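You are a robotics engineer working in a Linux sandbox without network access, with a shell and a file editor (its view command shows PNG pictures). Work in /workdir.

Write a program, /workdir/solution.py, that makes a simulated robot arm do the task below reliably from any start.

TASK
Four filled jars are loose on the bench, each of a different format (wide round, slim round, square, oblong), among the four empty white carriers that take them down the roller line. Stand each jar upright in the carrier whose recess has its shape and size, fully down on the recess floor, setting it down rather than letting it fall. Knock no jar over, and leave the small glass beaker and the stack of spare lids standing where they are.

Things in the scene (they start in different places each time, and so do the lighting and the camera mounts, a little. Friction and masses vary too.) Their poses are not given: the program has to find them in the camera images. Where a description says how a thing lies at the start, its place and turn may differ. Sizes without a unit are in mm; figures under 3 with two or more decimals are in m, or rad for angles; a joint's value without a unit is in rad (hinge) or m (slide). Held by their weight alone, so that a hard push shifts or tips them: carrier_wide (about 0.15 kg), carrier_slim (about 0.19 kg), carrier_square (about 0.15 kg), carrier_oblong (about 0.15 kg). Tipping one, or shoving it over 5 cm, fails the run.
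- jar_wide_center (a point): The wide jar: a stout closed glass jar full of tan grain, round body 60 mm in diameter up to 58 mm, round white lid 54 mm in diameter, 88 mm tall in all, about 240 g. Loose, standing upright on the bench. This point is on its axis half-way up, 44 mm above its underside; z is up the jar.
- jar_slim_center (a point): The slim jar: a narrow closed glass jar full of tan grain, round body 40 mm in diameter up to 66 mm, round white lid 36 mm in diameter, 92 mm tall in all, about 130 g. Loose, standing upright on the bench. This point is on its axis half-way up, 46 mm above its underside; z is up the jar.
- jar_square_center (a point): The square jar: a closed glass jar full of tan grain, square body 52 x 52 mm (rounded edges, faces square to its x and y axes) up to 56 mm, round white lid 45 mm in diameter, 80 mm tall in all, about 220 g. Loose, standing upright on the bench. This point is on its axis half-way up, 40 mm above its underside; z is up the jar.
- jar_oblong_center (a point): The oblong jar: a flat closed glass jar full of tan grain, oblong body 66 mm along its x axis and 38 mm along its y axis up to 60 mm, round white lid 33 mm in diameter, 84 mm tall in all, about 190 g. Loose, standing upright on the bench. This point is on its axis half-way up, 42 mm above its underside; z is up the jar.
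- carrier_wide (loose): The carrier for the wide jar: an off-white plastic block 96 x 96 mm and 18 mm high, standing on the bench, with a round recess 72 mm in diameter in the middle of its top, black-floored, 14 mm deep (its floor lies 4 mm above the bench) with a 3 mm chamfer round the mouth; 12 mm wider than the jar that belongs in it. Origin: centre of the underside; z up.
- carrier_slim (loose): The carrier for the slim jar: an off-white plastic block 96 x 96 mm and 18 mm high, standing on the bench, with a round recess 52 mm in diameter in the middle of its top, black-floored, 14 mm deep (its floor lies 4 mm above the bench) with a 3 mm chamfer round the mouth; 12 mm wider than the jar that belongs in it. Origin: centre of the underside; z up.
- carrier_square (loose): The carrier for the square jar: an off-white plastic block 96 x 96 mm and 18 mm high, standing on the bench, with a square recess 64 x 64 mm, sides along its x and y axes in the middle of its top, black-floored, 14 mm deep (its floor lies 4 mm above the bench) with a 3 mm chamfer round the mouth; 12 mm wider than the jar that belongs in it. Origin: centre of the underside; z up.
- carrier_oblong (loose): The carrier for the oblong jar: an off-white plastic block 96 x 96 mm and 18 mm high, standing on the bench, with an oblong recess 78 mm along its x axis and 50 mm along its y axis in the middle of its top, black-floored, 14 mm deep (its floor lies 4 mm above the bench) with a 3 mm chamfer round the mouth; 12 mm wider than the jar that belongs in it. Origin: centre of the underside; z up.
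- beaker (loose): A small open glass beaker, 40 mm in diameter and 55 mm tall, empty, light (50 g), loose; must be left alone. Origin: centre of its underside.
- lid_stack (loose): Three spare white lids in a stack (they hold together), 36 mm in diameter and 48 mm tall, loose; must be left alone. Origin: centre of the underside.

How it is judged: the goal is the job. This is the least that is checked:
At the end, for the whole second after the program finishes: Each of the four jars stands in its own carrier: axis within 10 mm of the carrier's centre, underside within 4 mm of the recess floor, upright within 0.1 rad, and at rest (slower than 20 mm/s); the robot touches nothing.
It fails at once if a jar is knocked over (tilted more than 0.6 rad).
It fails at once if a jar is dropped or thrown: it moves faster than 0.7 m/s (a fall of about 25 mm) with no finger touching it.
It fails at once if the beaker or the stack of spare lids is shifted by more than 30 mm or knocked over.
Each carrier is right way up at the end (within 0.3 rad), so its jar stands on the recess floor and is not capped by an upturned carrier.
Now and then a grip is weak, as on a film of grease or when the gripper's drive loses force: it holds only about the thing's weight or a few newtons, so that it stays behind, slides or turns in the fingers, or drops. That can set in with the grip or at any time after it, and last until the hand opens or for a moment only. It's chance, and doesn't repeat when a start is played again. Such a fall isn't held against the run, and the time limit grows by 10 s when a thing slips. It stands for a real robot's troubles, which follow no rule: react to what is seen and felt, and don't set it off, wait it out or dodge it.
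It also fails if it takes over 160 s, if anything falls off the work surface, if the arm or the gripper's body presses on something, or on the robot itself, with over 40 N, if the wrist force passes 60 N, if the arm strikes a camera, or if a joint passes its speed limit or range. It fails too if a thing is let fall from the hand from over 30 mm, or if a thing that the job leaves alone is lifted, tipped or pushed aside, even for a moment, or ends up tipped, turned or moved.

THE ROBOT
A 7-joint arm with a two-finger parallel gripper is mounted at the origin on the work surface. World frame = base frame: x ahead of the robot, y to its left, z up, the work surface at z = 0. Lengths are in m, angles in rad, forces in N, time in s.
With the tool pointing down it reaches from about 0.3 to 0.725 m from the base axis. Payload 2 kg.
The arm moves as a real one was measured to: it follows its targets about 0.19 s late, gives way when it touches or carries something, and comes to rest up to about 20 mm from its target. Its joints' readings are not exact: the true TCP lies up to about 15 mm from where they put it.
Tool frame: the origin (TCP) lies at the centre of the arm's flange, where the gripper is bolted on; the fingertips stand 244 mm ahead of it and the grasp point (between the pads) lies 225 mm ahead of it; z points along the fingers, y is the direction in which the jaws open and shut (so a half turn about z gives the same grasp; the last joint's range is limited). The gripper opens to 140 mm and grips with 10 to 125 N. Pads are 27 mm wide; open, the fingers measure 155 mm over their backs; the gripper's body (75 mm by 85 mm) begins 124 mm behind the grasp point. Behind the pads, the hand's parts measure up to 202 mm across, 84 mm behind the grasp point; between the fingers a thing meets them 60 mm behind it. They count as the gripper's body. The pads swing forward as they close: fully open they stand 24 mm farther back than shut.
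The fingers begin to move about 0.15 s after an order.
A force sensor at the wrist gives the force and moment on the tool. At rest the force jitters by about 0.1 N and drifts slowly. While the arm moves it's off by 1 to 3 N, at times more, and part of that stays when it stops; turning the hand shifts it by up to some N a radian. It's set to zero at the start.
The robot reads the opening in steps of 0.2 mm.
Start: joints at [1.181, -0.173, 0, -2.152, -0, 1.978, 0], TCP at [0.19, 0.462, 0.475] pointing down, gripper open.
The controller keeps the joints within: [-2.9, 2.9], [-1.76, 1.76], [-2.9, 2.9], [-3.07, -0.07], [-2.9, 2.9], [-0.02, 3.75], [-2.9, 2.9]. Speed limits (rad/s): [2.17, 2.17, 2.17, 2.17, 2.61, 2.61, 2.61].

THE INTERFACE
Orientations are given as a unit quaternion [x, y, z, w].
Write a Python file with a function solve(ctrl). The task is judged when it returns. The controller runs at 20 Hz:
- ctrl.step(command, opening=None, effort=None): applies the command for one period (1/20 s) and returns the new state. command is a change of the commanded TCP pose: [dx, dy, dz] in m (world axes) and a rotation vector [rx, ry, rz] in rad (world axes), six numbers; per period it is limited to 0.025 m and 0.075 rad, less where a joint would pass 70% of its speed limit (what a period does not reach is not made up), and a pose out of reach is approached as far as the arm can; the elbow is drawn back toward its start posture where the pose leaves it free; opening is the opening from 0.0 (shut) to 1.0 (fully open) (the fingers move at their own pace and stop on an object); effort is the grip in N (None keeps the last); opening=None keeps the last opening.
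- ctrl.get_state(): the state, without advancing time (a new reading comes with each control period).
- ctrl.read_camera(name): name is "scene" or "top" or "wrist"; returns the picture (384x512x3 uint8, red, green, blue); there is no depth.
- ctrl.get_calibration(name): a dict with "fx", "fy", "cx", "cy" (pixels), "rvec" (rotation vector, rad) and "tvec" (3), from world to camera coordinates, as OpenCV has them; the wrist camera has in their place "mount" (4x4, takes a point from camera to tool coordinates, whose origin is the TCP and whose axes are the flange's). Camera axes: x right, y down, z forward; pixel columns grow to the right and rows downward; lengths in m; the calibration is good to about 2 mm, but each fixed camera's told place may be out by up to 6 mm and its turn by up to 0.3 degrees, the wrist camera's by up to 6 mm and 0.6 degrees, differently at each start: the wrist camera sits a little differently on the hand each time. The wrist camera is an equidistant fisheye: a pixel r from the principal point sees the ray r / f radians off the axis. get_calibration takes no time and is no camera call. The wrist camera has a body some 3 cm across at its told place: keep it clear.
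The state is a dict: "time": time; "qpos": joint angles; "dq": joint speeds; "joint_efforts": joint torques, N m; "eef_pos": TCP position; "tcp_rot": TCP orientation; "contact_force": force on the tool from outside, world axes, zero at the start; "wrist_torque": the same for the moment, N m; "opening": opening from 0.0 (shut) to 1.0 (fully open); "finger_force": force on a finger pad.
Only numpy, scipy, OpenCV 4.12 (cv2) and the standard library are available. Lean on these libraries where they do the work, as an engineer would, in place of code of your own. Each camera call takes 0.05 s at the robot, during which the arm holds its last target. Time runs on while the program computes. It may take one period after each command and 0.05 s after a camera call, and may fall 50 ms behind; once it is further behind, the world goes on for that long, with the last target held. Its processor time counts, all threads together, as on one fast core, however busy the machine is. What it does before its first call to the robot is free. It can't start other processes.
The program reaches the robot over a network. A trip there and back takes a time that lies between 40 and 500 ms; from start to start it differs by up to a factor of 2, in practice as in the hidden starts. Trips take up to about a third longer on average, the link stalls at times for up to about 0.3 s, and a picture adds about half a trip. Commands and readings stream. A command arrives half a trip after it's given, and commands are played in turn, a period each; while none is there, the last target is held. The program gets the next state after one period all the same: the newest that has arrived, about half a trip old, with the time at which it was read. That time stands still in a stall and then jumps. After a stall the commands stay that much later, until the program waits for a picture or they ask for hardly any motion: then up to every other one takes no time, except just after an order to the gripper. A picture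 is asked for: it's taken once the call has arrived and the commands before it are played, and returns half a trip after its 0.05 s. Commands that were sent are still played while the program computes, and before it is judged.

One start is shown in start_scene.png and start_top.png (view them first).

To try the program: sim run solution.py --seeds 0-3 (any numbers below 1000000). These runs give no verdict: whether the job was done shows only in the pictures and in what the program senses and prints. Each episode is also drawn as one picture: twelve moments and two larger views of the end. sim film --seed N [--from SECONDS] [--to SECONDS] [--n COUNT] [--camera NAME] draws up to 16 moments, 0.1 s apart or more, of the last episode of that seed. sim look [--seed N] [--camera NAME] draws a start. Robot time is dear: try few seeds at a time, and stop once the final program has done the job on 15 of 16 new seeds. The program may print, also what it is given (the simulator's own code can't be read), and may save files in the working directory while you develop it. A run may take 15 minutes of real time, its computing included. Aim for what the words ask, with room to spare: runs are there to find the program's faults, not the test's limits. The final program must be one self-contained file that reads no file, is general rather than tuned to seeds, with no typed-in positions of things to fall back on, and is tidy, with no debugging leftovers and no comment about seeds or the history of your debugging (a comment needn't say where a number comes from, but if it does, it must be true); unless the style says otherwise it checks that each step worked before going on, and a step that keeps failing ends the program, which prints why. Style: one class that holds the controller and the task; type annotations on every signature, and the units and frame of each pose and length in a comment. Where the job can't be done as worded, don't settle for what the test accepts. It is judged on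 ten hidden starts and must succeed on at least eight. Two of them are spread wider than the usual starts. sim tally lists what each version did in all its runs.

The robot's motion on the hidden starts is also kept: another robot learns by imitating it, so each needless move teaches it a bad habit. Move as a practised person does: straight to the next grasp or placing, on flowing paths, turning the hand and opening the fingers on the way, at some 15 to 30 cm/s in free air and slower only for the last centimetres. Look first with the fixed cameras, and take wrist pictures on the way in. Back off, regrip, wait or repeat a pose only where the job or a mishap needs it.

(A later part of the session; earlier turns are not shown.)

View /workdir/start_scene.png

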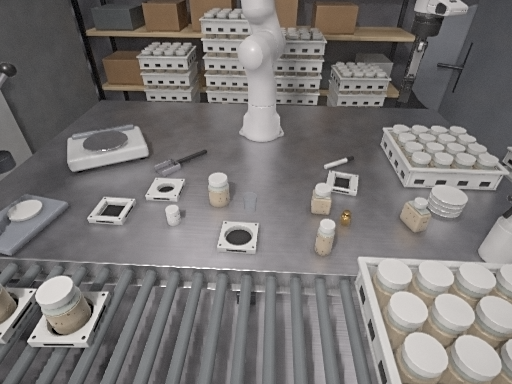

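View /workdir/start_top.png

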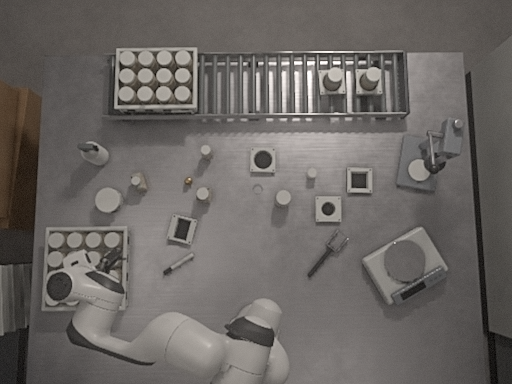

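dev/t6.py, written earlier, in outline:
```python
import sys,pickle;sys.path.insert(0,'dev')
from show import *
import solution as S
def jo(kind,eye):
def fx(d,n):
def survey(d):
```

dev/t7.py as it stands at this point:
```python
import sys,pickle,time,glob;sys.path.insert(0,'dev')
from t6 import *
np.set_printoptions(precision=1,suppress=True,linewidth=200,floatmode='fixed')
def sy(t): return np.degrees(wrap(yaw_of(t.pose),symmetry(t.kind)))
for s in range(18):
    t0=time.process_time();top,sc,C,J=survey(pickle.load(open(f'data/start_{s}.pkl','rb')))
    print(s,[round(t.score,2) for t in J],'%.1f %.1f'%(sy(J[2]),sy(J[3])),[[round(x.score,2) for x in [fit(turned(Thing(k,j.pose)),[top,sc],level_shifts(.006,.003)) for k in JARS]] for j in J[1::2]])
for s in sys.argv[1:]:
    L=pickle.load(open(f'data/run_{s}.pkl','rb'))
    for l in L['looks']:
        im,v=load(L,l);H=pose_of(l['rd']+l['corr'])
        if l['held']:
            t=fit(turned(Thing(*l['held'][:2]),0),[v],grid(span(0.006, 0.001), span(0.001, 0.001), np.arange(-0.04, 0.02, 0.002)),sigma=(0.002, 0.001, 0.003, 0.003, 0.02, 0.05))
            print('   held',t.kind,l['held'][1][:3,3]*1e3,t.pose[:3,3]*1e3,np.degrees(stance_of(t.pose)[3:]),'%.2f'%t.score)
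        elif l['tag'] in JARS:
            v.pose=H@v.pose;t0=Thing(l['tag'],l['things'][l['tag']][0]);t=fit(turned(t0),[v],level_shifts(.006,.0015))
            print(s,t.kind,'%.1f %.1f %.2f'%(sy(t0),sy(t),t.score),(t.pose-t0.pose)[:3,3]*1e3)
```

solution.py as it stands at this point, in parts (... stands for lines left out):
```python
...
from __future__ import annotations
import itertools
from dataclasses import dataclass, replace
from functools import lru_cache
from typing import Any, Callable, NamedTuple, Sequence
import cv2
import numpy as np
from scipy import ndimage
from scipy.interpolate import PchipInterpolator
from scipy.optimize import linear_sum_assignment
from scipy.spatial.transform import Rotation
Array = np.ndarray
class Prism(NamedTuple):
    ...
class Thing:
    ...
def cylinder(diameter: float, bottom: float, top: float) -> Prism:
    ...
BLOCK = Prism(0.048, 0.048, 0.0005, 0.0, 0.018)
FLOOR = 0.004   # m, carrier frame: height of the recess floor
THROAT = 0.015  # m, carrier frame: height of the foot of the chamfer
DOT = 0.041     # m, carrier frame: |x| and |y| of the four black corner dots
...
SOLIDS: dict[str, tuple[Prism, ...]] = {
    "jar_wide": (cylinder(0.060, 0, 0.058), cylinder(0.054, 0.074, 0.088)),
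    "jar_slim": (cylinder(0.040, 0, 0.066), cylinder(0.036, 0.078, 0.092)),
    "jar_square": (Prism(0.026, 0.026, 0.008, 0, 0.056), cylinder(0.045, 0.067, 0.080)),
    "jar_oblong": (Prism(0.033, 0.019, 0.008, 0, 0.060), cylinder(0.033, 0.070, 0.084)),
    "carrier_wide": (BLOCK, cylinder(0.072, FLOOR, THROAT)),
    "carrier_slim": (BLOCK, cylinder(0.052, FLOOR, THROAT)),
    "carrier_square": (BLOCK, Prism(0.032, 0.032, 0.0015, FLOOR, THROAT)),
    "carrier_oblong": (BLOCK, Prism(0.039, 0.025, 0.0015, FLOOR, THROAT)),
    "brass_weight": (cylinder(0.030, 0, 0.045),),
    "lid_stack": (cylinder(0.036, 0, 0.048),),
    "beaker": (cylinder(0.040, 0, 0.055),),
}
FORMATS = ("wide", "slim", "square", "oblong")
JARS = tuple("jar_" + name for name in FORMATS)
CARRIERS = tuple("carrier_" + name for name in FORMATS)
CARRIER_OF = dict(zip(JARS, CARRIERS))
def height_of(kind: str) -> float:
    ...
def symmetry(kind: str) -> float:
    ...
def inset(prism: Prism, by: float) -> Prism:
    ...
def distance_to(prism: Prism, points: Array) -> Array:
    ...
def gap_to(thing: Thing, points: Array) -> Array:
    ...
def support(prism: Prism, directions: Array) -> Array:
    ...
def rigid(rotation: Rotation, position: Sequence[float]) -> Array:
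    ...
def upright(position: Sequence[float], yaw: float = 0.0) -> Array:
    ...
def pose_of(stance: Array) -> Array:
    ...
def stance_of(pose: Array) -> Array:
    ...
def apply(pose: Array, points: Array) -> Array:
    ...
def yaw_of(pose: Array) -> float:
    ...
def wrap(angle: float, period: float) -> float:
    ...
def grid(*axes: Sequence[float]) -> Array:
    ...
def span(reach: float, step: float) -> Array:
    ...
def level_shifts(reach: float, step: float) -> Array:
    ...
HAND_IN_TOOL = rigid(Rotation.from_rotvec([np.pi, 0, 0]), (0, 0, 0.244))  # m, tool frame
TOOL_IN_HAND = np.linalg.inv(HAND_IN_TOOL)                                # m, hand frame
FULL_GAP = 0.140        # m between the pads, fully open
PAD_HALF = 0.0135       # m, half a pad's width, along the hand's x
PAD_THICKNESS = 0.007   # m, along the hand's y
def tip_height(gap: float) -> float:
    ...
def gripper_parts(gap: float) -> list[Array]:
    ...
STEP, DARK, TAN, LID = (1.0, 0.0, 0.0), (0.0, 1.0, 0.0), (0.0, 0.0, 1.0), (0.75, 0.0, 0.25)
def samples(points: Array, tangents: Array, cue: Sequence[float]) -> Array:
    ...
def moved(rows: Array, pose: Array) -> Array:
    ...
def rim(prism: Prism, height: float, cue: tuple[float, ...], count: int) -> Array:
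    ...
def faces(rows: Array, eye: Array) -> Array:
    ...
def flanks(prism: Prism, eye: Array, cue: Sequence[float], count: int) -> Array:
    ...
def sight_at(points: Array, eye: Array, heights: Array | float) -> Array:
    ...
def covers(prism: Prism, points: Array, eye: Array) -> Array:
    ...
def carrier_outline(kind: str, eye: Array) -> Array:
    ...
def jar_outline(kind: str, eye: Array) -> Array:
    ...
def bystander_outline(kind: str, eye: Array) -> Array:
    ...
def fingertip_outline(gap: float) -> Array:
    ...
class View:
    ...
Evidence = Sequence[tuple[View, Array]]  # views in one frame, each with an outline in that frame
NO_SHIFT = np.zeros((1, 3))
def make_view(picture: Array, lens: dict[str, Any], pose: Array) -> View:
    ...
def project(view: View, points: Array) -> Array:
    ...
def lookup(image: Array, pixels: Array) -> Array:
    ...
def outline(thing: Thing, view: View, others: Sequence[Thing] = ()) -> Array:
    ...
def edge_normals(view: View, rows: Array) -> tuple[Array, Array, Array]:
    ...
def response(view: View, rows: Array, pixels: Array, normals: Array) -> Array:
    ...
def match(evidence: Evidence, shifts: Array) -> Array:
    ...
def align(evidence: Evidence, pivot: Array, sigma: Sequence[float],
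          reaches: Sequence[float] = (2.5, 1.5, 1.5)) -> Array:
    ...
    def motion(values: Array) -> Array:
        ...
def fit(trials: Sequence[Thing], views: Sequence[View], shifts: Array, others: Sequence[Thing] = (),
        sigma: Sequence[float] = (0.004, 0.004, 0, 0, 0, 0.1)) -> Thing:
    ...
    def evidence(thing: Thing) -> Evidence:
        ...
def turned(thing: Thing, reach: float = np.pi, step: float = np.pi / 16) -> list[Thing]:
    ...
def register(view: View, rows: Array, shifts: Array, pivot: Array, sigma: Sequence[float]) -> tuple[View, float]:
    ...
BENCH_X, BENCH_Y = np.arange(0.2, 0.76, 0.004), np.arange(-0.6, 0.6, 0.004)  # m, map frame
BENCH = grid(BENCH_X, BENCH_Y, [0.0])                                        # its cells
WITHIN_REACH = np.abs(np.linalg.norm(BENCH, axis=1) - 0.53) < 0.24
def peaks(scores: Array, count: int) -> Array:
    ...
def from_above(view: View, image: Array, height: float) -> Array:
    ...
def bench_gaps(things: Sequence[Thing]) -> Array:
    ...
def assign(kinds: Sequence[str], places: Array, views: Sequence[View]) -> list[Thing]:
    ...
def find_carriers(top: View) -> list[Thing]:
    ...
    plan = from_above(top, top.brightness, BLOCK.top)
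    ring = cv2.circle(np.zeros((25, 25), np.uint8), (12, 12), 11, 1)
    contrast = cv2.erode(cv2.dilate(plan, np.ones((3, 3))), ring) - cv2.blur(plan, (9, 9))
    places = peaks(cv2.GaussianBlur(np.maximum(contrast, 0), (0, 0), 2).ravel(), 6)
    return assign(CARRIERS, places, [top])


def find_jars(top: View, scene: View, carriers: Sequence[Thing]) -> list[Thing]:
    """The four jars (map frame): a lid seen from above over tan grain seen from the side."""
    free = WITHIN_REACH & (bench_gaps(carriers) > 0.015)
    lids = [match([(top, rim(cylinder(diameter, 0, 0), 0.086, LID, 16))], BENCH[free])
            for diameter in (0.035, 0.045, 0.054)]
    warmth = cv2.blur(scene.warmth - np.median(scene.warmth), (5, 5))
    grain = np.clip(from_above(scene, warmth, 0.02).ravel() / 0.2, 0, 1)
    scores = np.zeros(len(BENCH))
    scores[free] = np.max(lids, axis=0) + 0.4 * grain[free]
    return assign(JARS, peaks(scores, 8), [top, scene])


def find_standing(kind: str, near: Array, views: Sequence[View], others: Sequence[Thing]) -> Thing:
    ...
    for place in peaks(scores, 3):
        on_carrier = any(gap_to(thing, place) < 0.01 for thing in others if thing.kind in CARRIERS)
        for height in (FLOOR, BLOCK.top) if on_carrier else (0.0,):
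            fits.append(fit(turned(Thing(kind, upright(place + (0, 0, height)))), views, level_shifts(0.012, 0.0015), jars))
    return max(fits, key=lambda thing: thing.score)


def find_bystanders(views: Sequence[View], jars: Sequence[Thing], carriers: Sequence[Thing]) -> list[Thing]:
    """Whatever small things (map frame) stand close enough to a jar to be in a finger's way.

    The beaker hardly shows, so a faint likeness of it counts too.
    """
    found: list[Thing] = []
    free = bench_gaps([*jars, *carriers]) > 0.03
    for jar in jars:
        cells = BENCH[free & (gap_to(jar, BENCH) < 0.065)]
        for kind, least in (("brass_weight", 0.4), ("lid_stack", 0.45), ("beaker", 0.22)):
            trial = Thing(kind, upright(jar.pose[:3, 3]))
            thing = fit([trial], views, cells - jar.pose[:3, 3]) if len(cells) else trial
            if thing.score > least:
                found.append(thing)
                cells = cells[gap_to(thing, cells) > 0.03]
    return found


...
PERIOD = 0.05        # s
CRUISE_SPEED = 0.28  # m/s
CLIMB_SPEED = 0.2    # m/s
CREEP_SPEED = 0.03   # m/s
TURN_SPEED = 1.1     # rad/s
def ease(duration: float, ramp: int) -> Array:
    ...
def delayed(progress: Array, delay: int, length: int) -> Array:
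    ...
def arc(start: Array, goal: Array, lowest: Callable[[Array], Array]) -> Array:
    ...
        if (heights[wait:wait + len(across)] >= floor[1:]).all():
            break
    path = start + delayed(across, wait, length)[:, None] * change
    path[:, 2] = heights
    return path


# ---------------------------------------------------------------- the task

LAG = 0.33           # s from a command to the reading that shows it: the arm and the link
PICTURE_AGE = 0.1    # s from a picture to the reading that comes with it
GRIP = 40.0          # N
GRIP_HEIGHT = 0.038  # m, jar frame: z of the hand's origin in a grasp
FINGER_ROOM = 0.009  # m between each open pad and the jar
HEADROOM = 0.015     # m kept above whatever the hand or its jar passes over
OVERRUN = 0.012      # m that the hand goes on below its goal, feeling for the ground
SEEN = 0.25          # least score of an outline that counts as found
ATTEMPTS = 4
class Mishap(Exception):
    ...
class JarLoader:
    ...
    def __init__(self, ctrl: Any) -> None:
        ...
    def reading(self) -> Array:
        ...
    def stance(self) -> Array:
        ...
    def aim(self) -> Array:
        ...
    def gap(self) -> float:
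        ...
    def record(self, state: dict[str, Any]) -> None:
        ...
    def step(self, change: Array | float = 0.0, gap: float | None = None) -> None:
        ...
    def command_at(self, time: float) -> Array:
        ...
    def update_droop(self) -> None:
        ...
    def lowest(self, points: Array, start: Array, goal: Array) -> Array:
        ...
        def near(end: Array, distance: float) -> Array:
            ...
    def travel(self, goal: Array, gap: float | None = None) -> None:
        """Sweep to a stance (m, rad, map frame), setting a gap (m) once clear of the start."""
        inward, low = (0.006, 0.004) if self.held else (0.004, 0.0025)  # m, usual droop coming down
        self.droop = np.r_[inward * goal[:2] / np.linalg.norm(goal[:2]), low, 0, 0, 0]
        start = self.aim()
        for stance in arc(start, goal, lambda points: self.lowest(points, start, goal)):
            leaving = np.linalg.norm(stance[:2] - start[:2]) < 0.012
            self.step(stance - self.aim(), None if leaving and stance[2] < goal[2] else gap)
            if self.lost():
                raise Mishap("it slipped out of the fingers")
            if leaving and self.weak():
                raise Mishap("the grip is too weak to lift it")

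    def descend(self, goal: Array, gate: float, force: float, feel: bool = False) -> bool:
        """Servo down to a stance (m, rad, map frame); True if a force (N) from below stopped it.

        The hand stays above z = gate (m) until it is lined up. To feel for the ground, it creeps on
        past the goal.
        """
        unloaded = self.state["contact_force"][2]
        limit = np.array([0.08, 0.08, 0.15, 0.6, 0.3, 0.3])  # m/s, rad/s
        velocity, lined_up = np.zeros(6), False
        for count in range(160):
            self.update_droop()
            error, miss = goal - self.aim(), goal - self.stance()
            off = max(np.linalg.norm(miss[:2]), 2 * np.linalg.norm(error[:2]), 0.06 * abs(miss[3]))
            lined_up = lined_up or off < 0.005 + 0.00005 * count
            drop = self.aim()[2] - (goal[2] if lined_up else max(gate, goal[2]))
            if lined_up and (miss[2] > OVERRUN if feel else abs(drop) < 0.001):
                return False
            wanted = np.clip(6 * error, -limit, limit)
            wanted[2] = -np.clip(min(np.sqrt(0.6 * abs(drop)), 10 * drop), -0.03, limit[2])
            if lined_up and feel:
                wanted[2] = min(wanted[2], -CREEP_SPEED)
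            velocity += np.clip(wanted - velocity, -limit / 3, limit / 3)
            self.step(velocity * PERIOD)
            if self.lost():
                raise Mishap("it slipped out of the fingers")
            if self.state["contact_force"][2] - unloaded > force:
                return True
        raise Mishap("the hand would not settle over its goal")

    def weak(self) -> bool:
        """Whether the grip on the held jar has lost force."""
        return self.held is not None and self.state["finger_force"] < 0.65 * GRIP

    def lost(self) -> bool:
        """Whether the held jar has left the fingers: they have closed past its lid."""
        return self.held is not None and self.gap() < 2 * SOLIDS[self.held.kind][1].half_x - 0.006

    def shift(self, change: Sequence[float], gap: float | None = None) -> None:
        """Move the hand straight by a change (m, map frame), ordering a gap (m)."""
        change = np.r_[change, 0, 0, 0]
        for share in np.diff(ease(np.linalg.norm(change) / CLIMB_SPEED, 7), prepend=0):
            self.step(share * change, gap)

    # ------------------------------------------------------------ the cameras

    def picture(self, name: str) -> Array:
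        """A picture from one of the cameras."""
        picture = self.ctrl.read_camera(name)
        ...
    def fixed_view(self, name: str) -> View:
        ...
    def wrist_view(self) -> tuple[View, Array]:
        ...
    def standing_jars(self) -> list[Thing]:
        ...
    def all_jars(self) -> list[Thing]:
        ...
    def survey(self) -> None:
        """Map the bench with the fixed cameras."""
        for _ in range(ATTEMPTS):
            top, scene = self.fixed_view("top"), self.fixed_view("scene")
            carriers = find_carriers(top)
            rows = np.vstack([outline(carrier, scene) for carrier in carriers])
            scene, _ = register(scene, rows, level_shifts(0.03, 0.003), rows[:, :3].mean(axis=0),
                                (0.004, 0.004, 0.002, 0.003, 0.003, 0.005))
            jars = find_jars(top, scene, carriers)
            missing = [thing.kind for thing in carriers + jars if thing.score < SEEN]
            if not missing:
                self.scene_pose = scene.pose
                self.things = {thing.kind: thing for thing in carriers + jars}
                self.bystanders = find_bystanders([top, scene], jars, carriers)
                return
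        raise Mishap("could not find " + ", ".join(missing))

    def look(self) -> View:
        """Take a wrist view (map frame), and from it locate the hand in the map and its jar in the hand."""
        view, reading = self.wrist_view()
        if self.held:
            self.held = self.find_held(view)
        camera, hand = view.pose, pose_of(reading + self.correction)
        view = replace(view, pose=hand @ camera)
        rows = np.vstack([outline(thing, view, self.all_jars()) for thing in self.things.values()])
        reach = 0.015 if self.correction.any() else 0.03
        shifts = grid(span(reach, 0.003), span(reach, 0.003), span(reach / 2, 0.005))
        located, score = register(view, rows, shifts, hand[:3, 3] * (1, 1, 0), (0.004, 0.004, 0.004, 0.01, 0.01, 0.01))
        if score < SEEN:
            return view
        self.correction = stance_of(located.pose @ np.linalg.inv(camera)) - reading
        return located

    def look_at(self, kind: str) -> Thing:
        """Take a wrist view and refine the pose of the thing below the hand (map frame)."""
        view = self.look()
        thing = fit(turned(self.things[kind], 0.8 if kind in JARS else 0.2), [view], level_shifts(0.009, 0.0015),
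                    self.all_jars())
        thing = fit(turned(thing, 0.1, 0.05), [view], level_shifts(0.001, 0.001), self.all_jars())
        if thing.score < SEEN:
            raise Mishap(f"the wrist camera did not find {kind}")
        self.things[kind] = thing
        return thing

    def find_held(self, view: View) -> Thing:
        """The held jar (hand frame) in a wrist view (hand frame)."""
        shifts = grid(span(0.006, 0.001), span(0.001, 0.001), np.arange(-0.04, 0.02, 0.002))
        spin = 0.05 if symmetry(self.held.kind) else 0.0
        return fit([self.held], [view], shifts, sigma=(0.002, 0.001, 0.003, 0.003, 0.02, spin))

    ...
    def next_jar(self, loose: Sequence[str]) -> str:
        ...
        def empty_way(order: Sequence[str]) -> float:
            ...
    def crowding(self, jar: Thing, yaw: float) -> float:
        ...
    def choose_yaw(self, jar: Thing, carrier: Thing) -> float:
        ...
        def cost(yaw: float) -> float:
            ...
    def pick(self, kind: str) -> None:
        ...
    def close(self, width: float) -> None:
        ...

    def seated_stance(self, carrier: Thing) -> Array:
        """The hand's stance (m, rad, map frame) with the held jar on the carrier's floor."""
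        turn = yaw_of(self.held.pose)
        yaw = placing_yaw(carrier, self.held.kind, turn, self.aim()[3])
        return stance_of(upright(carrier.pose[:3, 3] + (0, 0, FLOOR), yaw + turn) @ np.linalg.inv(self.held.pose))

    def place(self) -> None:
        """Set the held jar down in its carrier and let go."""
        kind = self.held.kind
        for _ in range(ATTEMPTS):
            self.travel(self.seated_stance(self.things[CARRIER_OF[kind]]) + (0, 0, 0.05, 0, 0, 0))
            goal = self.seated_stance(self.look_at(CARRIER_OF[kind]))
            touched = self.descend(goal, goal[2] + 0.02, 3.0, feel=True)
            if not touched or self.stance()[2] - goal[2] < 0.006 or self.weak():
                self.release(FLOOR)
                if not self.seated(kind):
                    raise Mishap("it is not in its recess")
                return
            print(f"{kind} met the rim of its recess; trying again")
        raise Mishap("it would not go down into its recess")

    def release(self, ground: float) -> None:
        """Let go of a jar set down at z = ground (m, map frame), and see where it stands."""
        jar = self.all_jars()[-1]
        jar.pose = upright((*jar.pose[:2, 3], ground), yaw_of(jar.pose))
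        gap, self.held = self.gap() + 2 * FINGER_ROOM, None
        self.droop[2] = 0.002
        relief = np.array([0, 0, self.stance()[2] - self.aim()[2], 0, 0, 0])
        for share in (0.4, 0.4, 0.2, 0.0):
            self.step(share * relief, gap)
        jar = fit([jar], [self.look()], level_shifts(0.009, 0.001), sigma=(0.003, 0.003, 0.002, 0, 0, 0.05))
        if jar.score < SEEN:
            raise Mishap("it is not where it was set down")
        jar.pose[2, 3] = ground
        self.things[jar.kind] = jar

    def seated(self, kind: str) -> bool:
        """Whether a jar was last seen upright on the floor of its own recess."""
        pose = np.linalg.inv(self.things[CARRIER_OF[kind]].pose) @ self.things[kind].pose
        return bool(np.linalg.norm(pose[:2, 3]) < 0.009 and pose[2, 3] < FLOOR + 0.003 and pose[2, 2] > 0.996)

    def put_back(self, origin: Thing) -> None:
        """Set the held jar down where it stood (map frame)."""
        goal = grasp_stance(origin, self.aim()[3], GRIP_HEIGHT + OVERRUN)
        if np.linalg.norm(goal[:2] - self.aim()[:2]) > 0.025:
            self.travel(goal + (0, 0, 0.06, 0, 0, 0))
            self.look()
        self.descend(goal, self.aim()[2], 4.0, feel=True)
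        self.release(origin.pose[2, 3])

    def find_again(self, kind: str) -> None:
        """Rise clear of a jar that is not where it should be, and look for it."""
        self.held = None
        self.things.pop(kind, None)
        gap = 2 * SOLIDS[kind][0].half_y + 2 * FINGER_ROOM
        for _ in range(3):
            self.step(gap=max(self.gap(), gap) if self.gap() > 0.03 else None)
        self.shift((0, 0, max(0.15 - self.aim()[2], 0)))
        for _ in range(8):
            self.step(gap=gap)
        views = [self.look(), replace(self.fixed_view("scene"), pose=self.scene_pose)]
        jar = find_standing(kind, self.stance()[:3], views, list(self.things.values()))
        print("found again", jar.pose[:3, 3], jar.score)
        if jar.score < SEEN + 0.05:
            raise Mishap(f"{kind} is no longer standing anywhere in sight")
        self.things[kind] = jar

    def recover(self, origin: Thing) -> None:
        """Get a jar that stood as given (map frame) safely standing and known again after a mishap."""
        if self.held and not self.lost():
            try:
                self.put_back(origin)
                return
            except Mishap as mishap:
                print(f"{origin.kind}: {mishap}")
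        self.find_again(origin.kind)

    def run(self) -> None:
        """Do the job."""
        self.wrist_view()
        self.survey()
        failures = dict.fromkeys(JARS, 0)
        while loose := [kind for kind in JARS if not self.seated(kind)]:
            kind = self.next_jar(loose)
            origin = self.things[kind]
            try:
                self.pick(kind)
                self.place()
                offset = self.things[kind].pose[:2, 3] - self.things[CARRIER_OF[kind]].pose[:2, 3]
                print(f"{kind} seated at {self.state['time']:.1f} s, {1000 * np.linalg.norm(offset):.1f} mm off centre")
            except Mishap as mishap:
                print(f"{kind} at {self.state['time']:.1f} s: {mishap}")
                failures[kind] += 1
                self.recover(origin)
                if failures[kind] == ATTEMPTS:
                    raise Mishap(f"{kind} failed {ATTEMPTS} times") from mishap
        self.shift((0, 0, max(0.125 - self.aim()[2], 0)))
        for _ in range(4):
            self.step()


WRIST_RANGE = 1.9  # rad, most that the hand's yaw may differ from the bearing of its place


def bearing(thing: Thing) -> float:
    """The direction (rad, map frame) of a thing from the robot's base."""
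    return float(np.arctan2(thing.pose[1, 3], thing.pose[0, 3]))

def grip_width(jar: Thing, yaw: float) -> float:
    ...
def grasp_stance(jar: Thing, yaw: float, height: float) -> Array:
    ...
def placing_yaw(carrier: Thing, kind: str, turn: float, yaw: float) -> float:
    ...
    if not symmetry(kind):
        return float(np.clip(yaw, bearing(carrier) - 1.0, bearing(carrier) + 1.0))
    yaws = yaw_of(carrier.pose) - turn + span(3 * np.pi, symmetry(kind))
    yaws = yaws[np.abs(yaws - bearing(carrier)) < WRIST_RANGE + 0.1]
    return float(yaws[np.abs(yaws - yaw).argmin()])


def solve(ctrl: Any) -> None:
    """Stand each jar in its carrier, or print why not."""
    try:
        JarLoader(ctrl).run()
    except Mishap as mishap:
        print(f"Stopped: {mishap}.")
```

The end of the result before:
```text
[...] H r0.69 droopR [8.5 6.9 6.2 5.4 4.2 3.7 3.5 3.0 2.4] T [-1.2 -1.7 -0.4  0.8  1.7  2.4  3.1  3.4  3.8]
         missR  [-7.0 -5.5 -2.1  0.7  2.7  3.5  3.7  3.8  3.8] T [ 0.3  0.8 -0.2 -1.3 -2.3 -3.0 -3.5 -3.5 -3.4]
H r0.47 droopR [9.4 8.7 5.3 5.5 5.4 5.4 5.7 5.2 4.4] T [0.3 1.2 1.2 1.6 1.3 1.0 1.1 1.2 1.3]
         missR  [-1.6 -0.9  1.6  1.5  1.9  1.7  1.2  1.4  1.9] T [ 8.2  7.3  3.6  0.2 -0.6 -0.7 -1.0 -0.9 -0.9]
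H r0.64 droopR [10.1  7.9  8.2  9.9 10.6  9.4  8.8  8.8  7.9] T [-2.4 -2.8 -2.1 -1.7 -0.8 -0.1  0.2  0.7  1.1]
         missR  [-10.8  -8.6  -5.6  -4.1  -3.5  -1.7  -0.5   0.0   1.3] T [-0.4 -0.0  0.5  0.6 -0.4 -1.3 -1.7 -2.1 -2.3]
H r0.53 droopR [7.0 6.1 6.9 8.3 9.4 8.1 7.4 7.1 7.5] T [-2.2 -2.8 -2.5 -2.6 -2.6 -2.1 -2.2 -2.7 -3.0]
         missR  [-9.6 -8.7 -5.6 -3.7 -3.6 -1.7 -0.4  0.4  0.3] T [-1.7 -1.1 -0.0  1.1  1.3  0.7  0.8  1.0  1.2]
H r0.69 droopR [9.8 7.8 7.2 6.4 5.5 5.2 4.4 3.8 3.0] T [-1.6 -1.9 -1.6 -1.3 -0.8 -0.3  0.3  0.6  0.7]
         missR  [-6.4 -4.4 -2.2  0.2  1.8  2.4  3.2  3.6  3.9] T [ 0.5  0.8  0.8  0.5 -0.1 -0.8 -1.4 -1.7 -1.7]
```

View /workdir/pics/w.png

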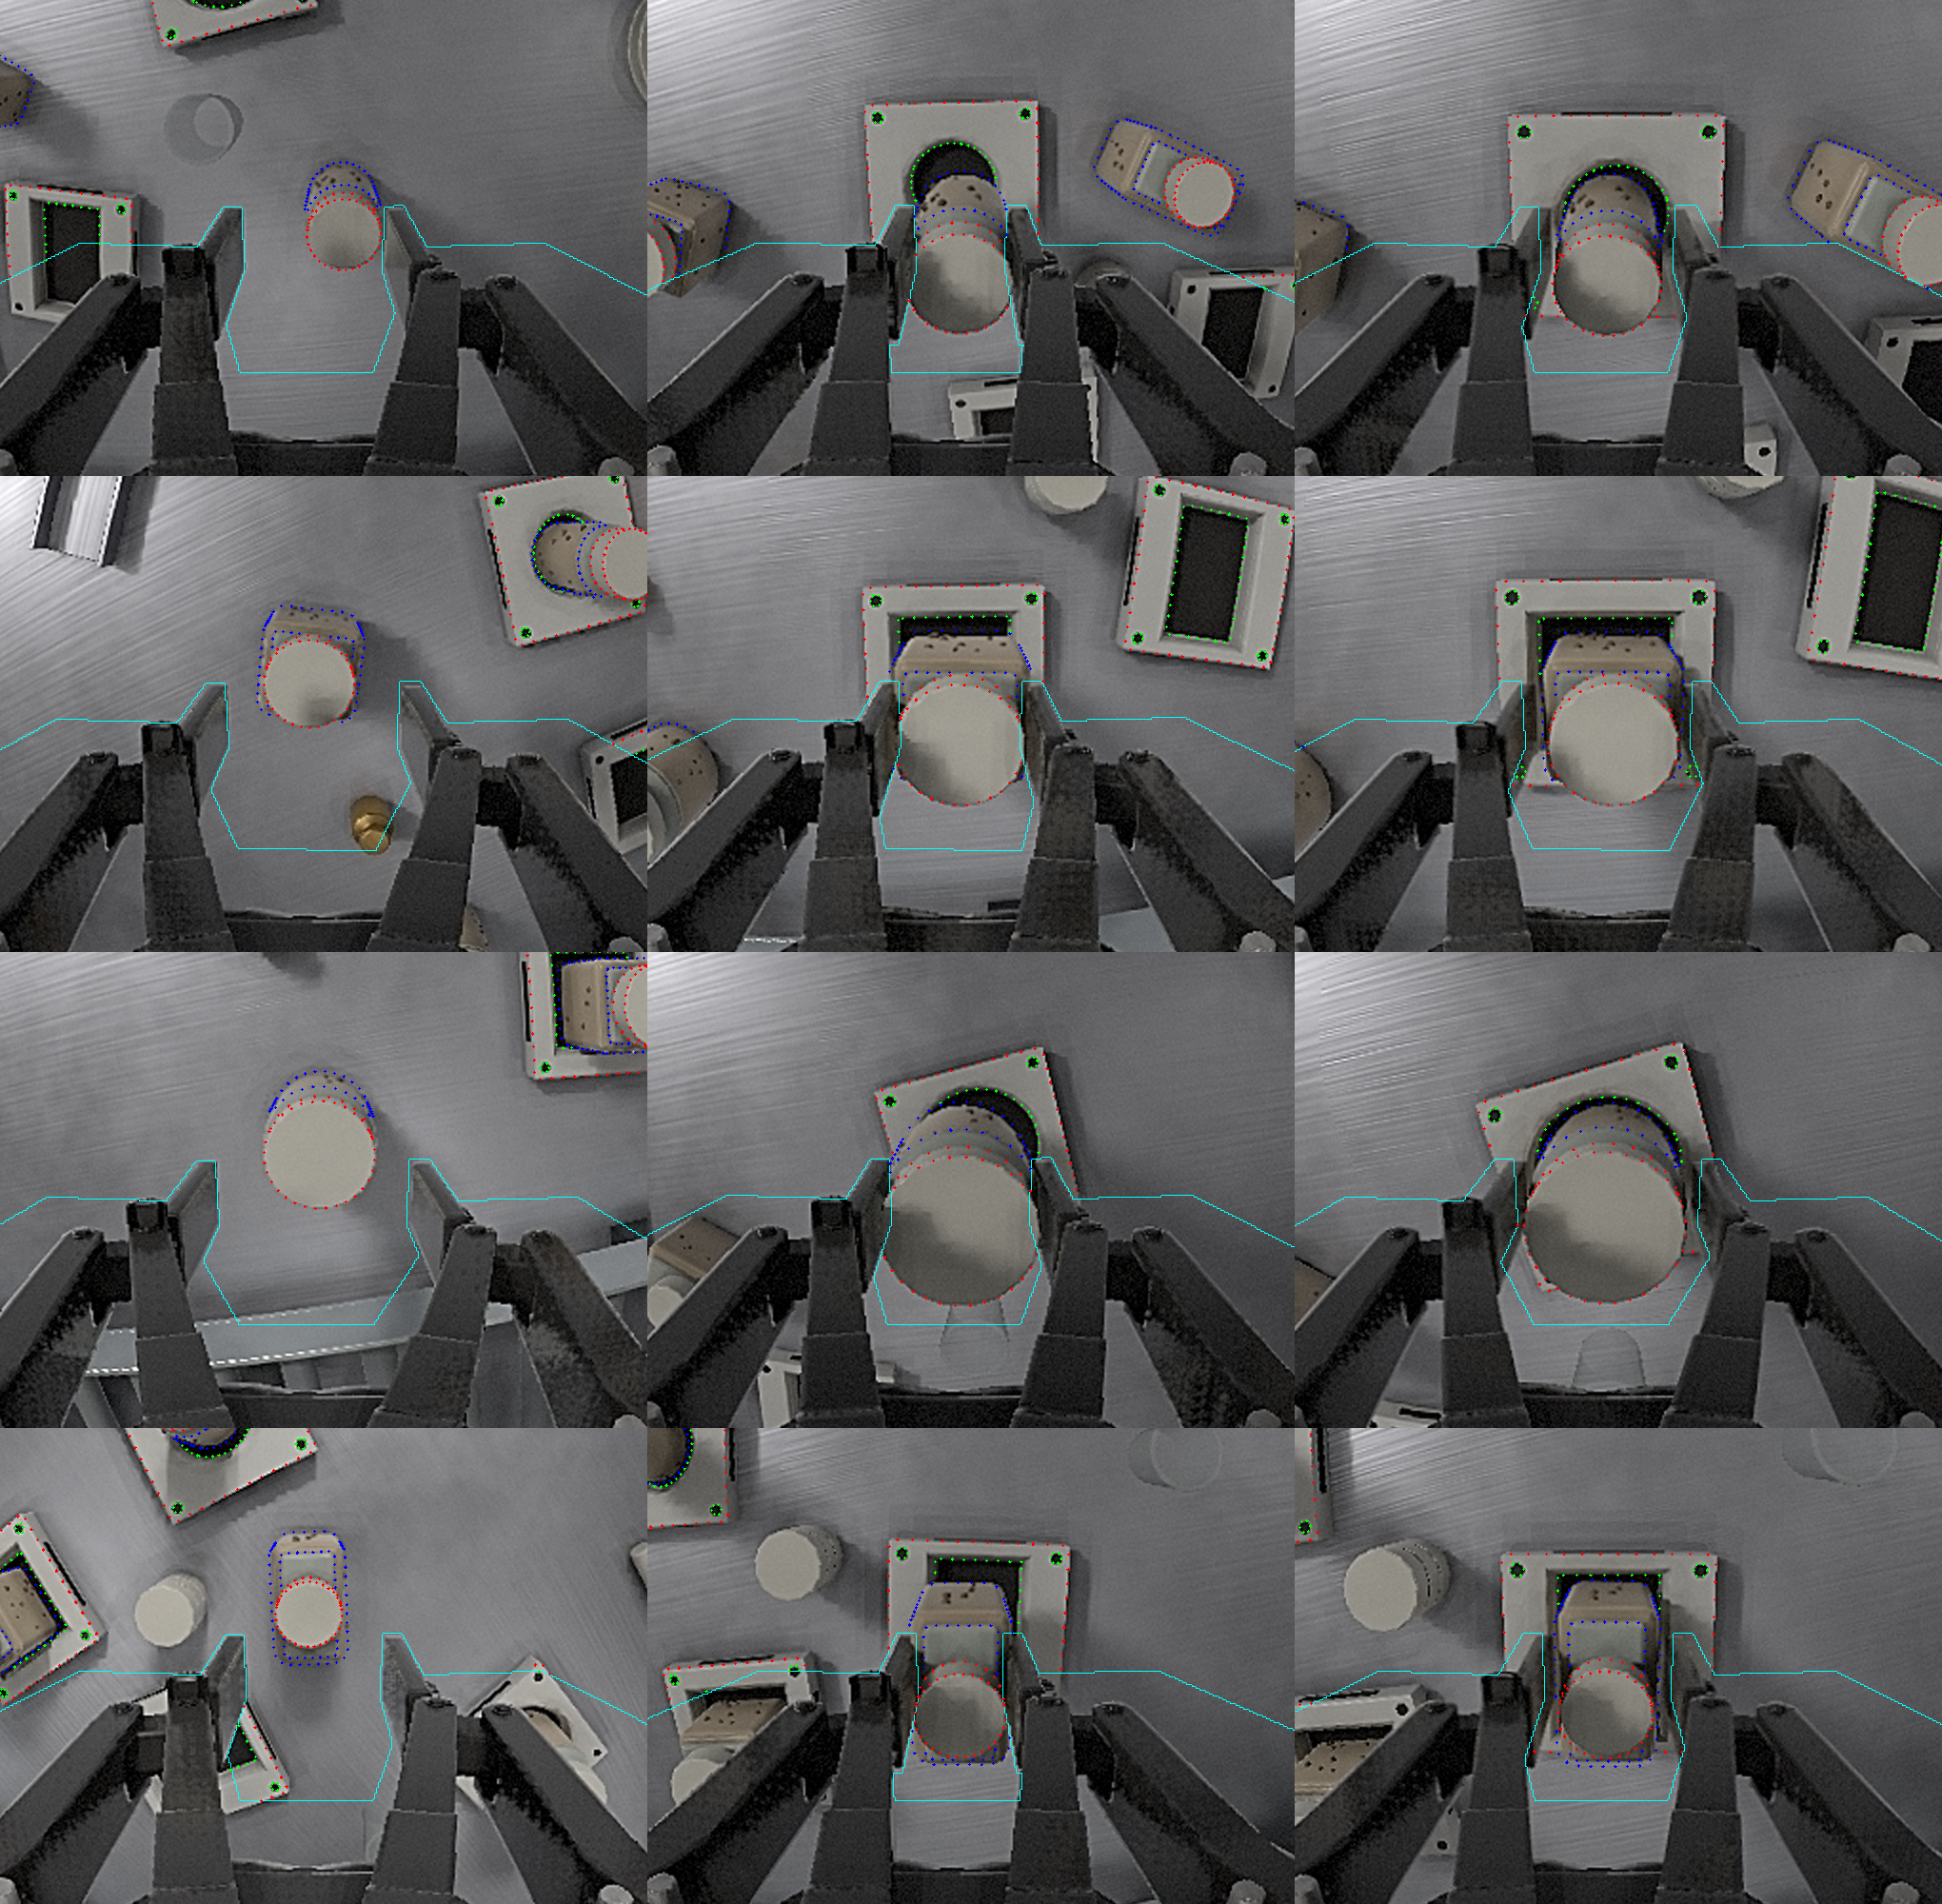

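```bash
cd /workdir; export OMP_NUM_THREADS=1; python3 - <<'E'
s=open('solution.py').read()
def rep(a,b,new):
    global s
    i=s.index(a);j=s.index(b,i);s=s[:i]+new+s[j:]
def sub(a,b):
    global s
    assert a in s,a
    s=s.replace(a,b)
rep("def find_jars(","def find_bystanders(",'''def grain_map(view: View) -> Array:
    """For each BENCH cell, how tan the view is just above it, from 0 to 1."""
    warmth = cv2.blur(view.warmth - np.median(view.warmth), (5, 5))
    return np.clip(from_above(view, warmth, 0.02).ravel() / 0.2, 0, 1)


def find_jars(top: View, scene: View, carriers: Sequence[Thing]) -> list[Thing]:
    """The four jars (map frame): a lid seen from above over tan grain seen from the side."""
    free = WITHIN_REACH & (bench_gaps(carriers) > 0.015)
    lids = [match([(top, rim(cylinder(diameter, 0, 0), 0.086, LID, 16))], BENCH[free])
            for diameter in (0.035, 0.045, 0.054)]
    scores = np.zeros(len(BENCH))
    scores[free] = np.max(lids, axis=0) + 0.4 * grain_map(scene)[free]
    jars = assign(JARS, peaks(scores, 8), [top, scene])
    return [fit(turned(jar), [top, scene], level_shifts(0.004, 0.002), jars) for jar in jars]


def resting_poses(place: Array, carriers: Sequence[Thing]) -> list[Array]:
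    """How a jar can stand about a place: on the bench, or in, on or aslant a carrier; m, map frame."""
    if min(gap_to(carrier, place) for carrier in carriers) > 0.03:
        return [upright(place)]
    poses = [upright(place + (0, 0, height)) for height in (0.0, FLOOR, BLOCK.top)]
    for heading in np.arange(8) * np.pi / 4:
        slant = Rotation.from_rotvec(0.25 * np.array([np.cos(heading), np.sin(heading), 0]))
        poses.append(rigid(slant, place + (0, 0, 0.05)) @ upright((0, 0, -0.04)))
    return poses


def find_stray(kind: str, near: Array, views: Sequence[View], others: Sequence[Thing]) -> Thing:
    """The likeliest pose of a jar that stands near a place (m) among other things; map frame."""
    jars, carriers = ([thing for thing in others if thing.kind in kinds] for kinds in (JARS, CARRIERS))
    near = near * (1, 1, 0)
    free = (np.linalg.norm(BENCH - near, axis=1) < 0.17) & (bench_gaps(jars) > 0.012)
    lid = moved(rim(SOLIDS[kind][1], height_of(kind), LID, 16), upright(near))
    scores = np.zeros(len(BENCH))
    scores[free] = (match([(view, lid) for view in views], BENCH[free] - near)
                    + 0.4 * np.min([grain_map(view) for view in views], axis=0)[free])
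    best = Thing(kind, upright(near))
    for place in peaks(scores, 2):
        for pose in resting_poses(place, carriers):
            give = 0.0 if pose[2, 2] > 0.999 else 1.0
            sigma = (0.004, 0.004, 0.003 * give, 0.08 * give, 0.08 * give, 0.1)
            rough = fit(turned(Thing(kind, pose), step=np.pi / 8), views, level_shifts(0.018, 0.003), jars, sigma)
            fine = fit(turned(rough, 0.2, 0.1), views, level_shifts(0.002, 0.001), jars, sigma)
            best = max(best, fine, key=lambda thing: thing.score)
    return best


def find_held(guess: Thing, view: View) -> Thing:
    """The jar between the pads, where it was or wherever it has slid or swung to; hand frame."""
    sigma = (0.002, 0.001, 0.003, 0.003, 0.02, 0.05 if symmetry(guess.kind) else 0.0)
    across = span(0.007, 0.001), span(0.001, 0.001)
    still = fit([guess], [view], grid(*across, span(0.006, 0.002)), sigma=sigma)
    if still.score > 0.48:
        return still
    swung = [Thing(guess.kind, rigid(Rotation.from_rotvec([0, swing, 0]), (0, 0, 0)) @ guess.pose)
             for swing in span(0.3, 0.1)]
    slid = fit(swung, [view], grid(across[0], [0], np.arange(-0.048, 0.02, 0.002)), sigma=sigma)
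    return slid if slid.score > still.score + 0.05 else still


''')
tail=s[s.index("WRIST_RANGE ="):s.index("def solve(")]
s=s.replace(tail,"")
sub("# ---------------------------------------------------------------- the task\n","# ---------------------------------------------------------------- grasps\n\n"+tail+"# ---------------------------------------------------------------- the task\n")
rep("    def find_held(self","    # ------","")
sub("self.find_held(view)","find_held(self.held, view)")
sub('''        inward, low = (0.006, 0.004) if self.held else (0.004, 0.0025)  # m, usual droop coming down
        self.droop = np.r_[inward * goal[:2] / np.linalg.norm(goal[:2]), low, 0, 0, 0]
''','''        self.droop = np.r_[DROOP * goal[:2] / np.linalg.norm(goal[:2]), DROOP, 0, 0, 0]
''')
sub("GRIP = 40.0 ","DROOP = 0.0035       # m that the hand stays inside and below its target when coming down\nGRIP = 40.0 ")
sub('''        The hand stays above z = gate (m) until it is lined up. To feel for the ground, it creeps on
        past the goal.
''','''        The hand stays above z = gate (m) until it is lined up. An empty hand comes in along its
        fingers. To feel for the ground, it creeps on past the goal.
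''')
sub('''        velocity, lined_up = np.zeros(6), False
''','''        axis = np.array([0, 0, 1.0]) if self.held else pose_of(goal)[:3, 2]
        lean = np.r_[axis[:2] / axis[2], 0, 0, 0, 0]
        velocity, lined_up = np.zeros(6), False
''')
sub('''            error, miss = goal - self.aim(), goal - self.stance()
''','''            error, miss = (goal + lean * (hand[2] - goal[2]) - hand for hand in (self.aim(), self.stance()))
''')
sub("(miss[2] > OVERRUN if feel else","(min(miss[2], -drop) > OVERRUN if feel else")
sub('''            velocity += np.clip(wanted''','''            velocity += np.clip(wanted + lean * wanted[2]''')
rep("    def look(self)","    def look_at(",'''    def look(self, unmapped: Sequence[Thing] = ()) -> View:
        """Take a wrist view (map frame), and from it locate the hand in the map and its jar in the hand.

        unmapped are further jars (map frame) that hide things.
        """
        view, reading = self.wrist_view()
        if self.held:
            self.held = find_held(self.held, view)
        camera, hand = view.pose, pose_of(reading + self.correction)
        view = replace(view, pose=hand @ camera)
        jars = [*self.all_jars(), *unmapped]
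        rows = np.vstack([outline(thing, view, jars) for thing in self.things.values()])
        reach = 0.021 if self.correction.any() else 0.033
        shifts = grid(span(reach, 0.003), span(reach, 0.003), span(reach / 2, 0.005))
        sigma = (0.004, 0.004, 0.004, 0.01, 0.01, 0.01)
        located, score = register(view, rows, shifts, hand[:3, 3] * (1, 1, 0), sigma)
        if score < SEEN:
            return view
        self.correction = stance_of(located.pose @ np.linalg.inv(camera)) - reading
        return located

''')
rep("    def place(","    def seated(",'''    def place(self) -> None:
        """Set the held jar down in its carrier and let go."""
        kind = self.held.kind
        for _ in range(ATTEMPTS):
            self.travel(self.seated_stance(self.things[CARRIER_OF[kind]]) + (0, 0, 0.05, 0, 0, 0))
            goal = self.seated_stance(self.look_at(CARRIER_OF[kind]))
            touched = self.descend(goal, goal[2] + 0.02, 3.0, feel=True)
            if touched and self.stance()[2] - goal[2] < 0.006:
                self.release(FLOOR)
                if not self.seated(kind):
                    raise Mishap("it is not in its recess")
                return
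            if not touched or self.weak():
                self.open()
                raise Mishap("it slid in the fingers as it was set down")
            print(f"{kind} stopped short of the recess floor; trying again")
        raise Mishap("it would not go down into its recess")

    def open(self) -> None:
        """Stop pressing down on the held jar and open the fingers."""
        gap, self.held = self.gap() + 2 * FINGER_ROOM, None
        self.droop[2] = DROOP / 2
        relief = np.array([0, 0, self.stance()[2] - self.aim()[2], 0, 0, 0])
        for share in (0.4, 0.4, 0.2, 0.0):
            self.step(share * relief, gap)

    def release(self, ground: float) -> None:
        """Let go of a jar set down at z = ground (m, map frame), and see where it stands."""
        pose = pose_of(self.stance()) @ self.held.pose
        jar = Thing(self.held.kind, upright((*pose[:2, 3], ground), yaw_of(pose)))
        self.open()
        jar = fit([jar], [self.look([jar])], level_shifts(0.009, 0.001), sigma=(0.003, 0.003, 0.002, 0, 0, 0.05))
        if jar.score < SEEN:
            raise Mishap("it is not where it was set down")
        jar.pose[2, 3] = ground
        self.things[jar.kind] = jar

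''')
rep("    def find_again(","    def recover(",'''    def find_again(self, kind: str) -> None:
        """Rise clear of a jar that is not where it should be, and look for it."""
        self.held = None
        self.things.pop(kind, None)
        gap = max(self.gap(), 2 * SOLIDS[kind][0].half_y + 2 * FINGER_ROOM)
        for _ in range(4):
            self.step(gap=gap)
        self.shift((0, 0, max(0.15 - self.aim()[2], 0)))
        for _ in range(6):
            self.step()
        views = [self.look(), replace(self.fixed_view("scene"), pose=self.scene_pose)]
        jar = find_stray(kind, self.stance()[:3], views, list(self.things.values()))
        if jar.score < 0.3:
            raise Mishap(f"{kind} is not standing near the hand; it has probably fallen over")
        self.things[kind] = jar
        carrier = self.things[CARRIER_OF[kind]]
        if gap_to(carrier, jar.pose[:3, 3]) < 0.04:  # the jar may have nudged it
            self.things[carrier.kind] = fit(turned(carrier, 0.2, 0.1), views, level_shifts(0.015, 0.0015),
                                            self.standing_jars())

''')
sub('''    def shift(self, change: Sequence[float], gap: float | None = None) -> None:
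        """Move the hand straight by a change (m, map frame), ordering a gap (m)."""
        change = np.r_[change, 0, 0, 0]
        for share in np.diff(ease(np.linalg.norm(change) / CLIMB_SPEED, 7), prepend=0):
            self.step(share * change, gap)
''','''    def rise(self, height: float) -> None:
        """Take the hand straight up to z = height (m, map frame) and let it arrive."""
        climb = max(height - self.aim()[2], 0)
        for share in np.diff(ease(climb / CLIMB_SPEED, 7), prepend=0):
            self.step(np.array([0, 0, share * climb, 0, 0, 0]))
        for _ in range(5):
            self.step()
''')
sub('''        self.shift((0, 0, max(0.15 - self.aim()[2], 0)))
        for _ in range(6):
            self.step()
''','''        self.rise(0.15)
''')
sub('''        self.shift((0, 0, max(0.125 - self.aim()[2], 0)))
        for _ in range(4):
            self.step()
''','''        self.rise(0.125)
        print("All four jars stand in their carriers.")
''')
sub("if thing.score < SEEN]","if thing.score < 0.2]")
sub('''        if self.held and not self.lost():
            try:''','''        if self.held and not self.lost():
            try:''')
sub('''        goal = grasp_stance(origin, self.aim()[3], GRIP_HEIGHT + OVERRUN)
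''','''        goal = grasp_stance(origin, self.aim()[3], GRIP_HEIGHT + OVERRUN - 0.002)
''')
open('solution.py','w').write(s)
E
cat > dev/t8.py <<'E'
import sys,pickle,time;sys.path.insert(0,'dev')
from t6 import *
bad=0;n=0;lo=[]
for s in range(18):
    d=pickle.load(open(f'data/start_{s}.pkl','rb'));top,sc,C,J=survey(d)
    for j in J:
      for frac in (.6,1.05):
        b=SOLIDS[j.kind][0];pts=apply(j.pose,grid([-b.half_x-.006,b.half_x+.006],[-b.half_y-.006,b.half_y+.006],[0,height_of(j.kind)*frac]))
        m=np.zeros((384,512),np.uint8);cv2.fillConvexPoly(m,cv2.convexHull(project(sc,pts).astype(np.int32)),1)
        e=dict(d);e['scene']=cv2.inpaint(np.ascontiguousarray(d['scene']),m,3,cv2.INPAINT_TELEA)
        K=survey(e)[3];err=[np.linalg.norm(a.pose[:2,3]-b.pose[:2,3]) for a,b in zip(J,K)];n+=1
        lo.append((frac,min(k.score for k in K)))
        if max(err)>.008: bad+=1;print(s,j.kind,frac,np.round(err,3),[round(k.score,2) for k in K])
lo=np.array(lo);print(bad,n,[np.percentile(lo[lo[:,0]==f,1],[0,10,50]) for f in(.6,1.05)])
E
python3 dev/t8.py
```

```text
0 jar_oblong 0.6 [0.    0.    0.    0.201] [0.47, 0.53, 0.57, 0.19]
0 jar_oblong 1.05 [0.    0.    0.    0.201] [0.47, 0.53, 0.57, 0.19]
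1 jar_oblong 1.05 [0.    0.    0.    0.554] [0.55, 0.5, 0.5, 0.21]
2 jar_slim 1.05 [0.    0.117 0.    0.   ] [0.52, 0.21, 0.52, 0.42]
2 jar_oblong 0.6 [0.    0.    0.    0.127] [0.52, 0.52, 0.52, 0.15]
2 jar_oblong 1.05 [0.    0.    0.    0.127] [0.52, 0.52, 0.52, 0.15]
3 jar_slim 1.05 [0.    0.324 0.    0.   ] [0.55, 0.23, 0.45, 0.41]
3 jar_oblong 1.05 [0.    0.    0.    0.343] [0.55, 0.48, 0.45, 0.2]
5 jar_slim 1.05 [0.    0.171 0.    0.   ] [0.51, 0.21, 0.56, 0.51]
5 jar_oblong 0.6 [0.    0.    0.    0.528] [0.51, 0.52, 0.56, 0.15]
5 jar_oblong 1.05 [0.    0.    0.    0.528] [0.51, 0.52, 0.56, 0.15]
6 jar_slim 0.6 [0.    0.085 0.    0.   ] [0.51, 0.25, 0.48, 0.46]
6 jar_slim 1.05 [0.    0.085 0.    0.   ] [0.51, 0.25, 0.48, 0.46]
7 jar_wide 0.6 [0.554 0.    0.    0.   ] [0.17, 0.44, 0.54, 0.44]
7 jar_wide 1.05 [0.554 0.    0.    0.   ] [0.17, 0.44, 0.54, 0.44]
8 jar_slim 1.05 [0.    0.278 0.    0.   ] [0.52, 0.31, 0.55, 0.5]
8 jar_oblong 1.05 [0.    0.    0.    0.077] [0.52, 0.55, 0.55, 0.23]
9 jar_slim 1.05 [0.    0.119 0.    0.   ] [0.52, 0.27, 0.57, 0.52]
11 jar_slim 1.05 [0.    0.199 0.    0.   ] [0.5, 0.25, 0.49, 0.47]
11 jar_oblong 0.6 [0.    0.    0.    0.118] [0.5, 0.48, 0.49, 0.2]
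11 jar_oblong 1.05 [0.    0.    0.    0.118] [0.5, 0.48, 0.49, 0.2]
12 jar_wide 0.6 [0.825 0.    0.    0.   ] [0.17, 0.47, 0.56, 0.46]
12 jar_wide 1.05 [0.825 0.    0.    0.   ] [0.17, 0.47, 0.56, 0.46]
12 jar_slim 1.05 [0.    0.208 0.    0.   ] [0.46, 0.24, 0.56, 0.46]
13 jar_oblong 0.6 [0.    0.    0.    0.626] [0.53, 0.46, 0.58, 0.16]
13 jar_oblong 1.05 [0.    0.    0.    0.626] [0.53, 0.46, 0.58, 0.16]
14 jar_slim 0.6 [0.    0.703 0.    0.   ] [0.54, 0.18, 0.52, 0.47]
14 jar_slim 1.05 [0.    0.703 0.    0.   ] [0.54, 0.18, 0.52, 0.47]
15 jar_square 0.6 [0.    0.    0.184 0.   ] [0.56, 0.48, 0.11, 0.48]
15 jar_square 1.05 [0.    0.    0.184 0.   ] [0.56, 0.48, 0.11, 0.48]
15 jar_oblong 0.6 [0.    0.    0.    0.173] [0.56, 0.48, 0.51, 0.15]
15 jar_oblong 1.05 [0.    0.    0.    0.173] [0.56, 0.48, 0.51, 0.15]
16 jar_oblong 0.6 [0.    0.    0.    0.511] [0.55, 0.43, 0.56, 0.17]
16 jar_oblong 1.05 [0.    0.    0.    0.511] [0.55, 0.42, 0.56, 0.17]
17 jar_slim 1.05 [0.   0.49 0.   0.  ] [0.47, 0.3, 0.56, 0.42]
17 jar_oblong 1.05 [0.    0.    0.    0.415] [0.47, 0.53, 0.56, 0.22]
36 144 [array([0.10814278, 0.17124541, 0.31556629]), array([0.10814278, 0.16995187, 0.22817613])]
```

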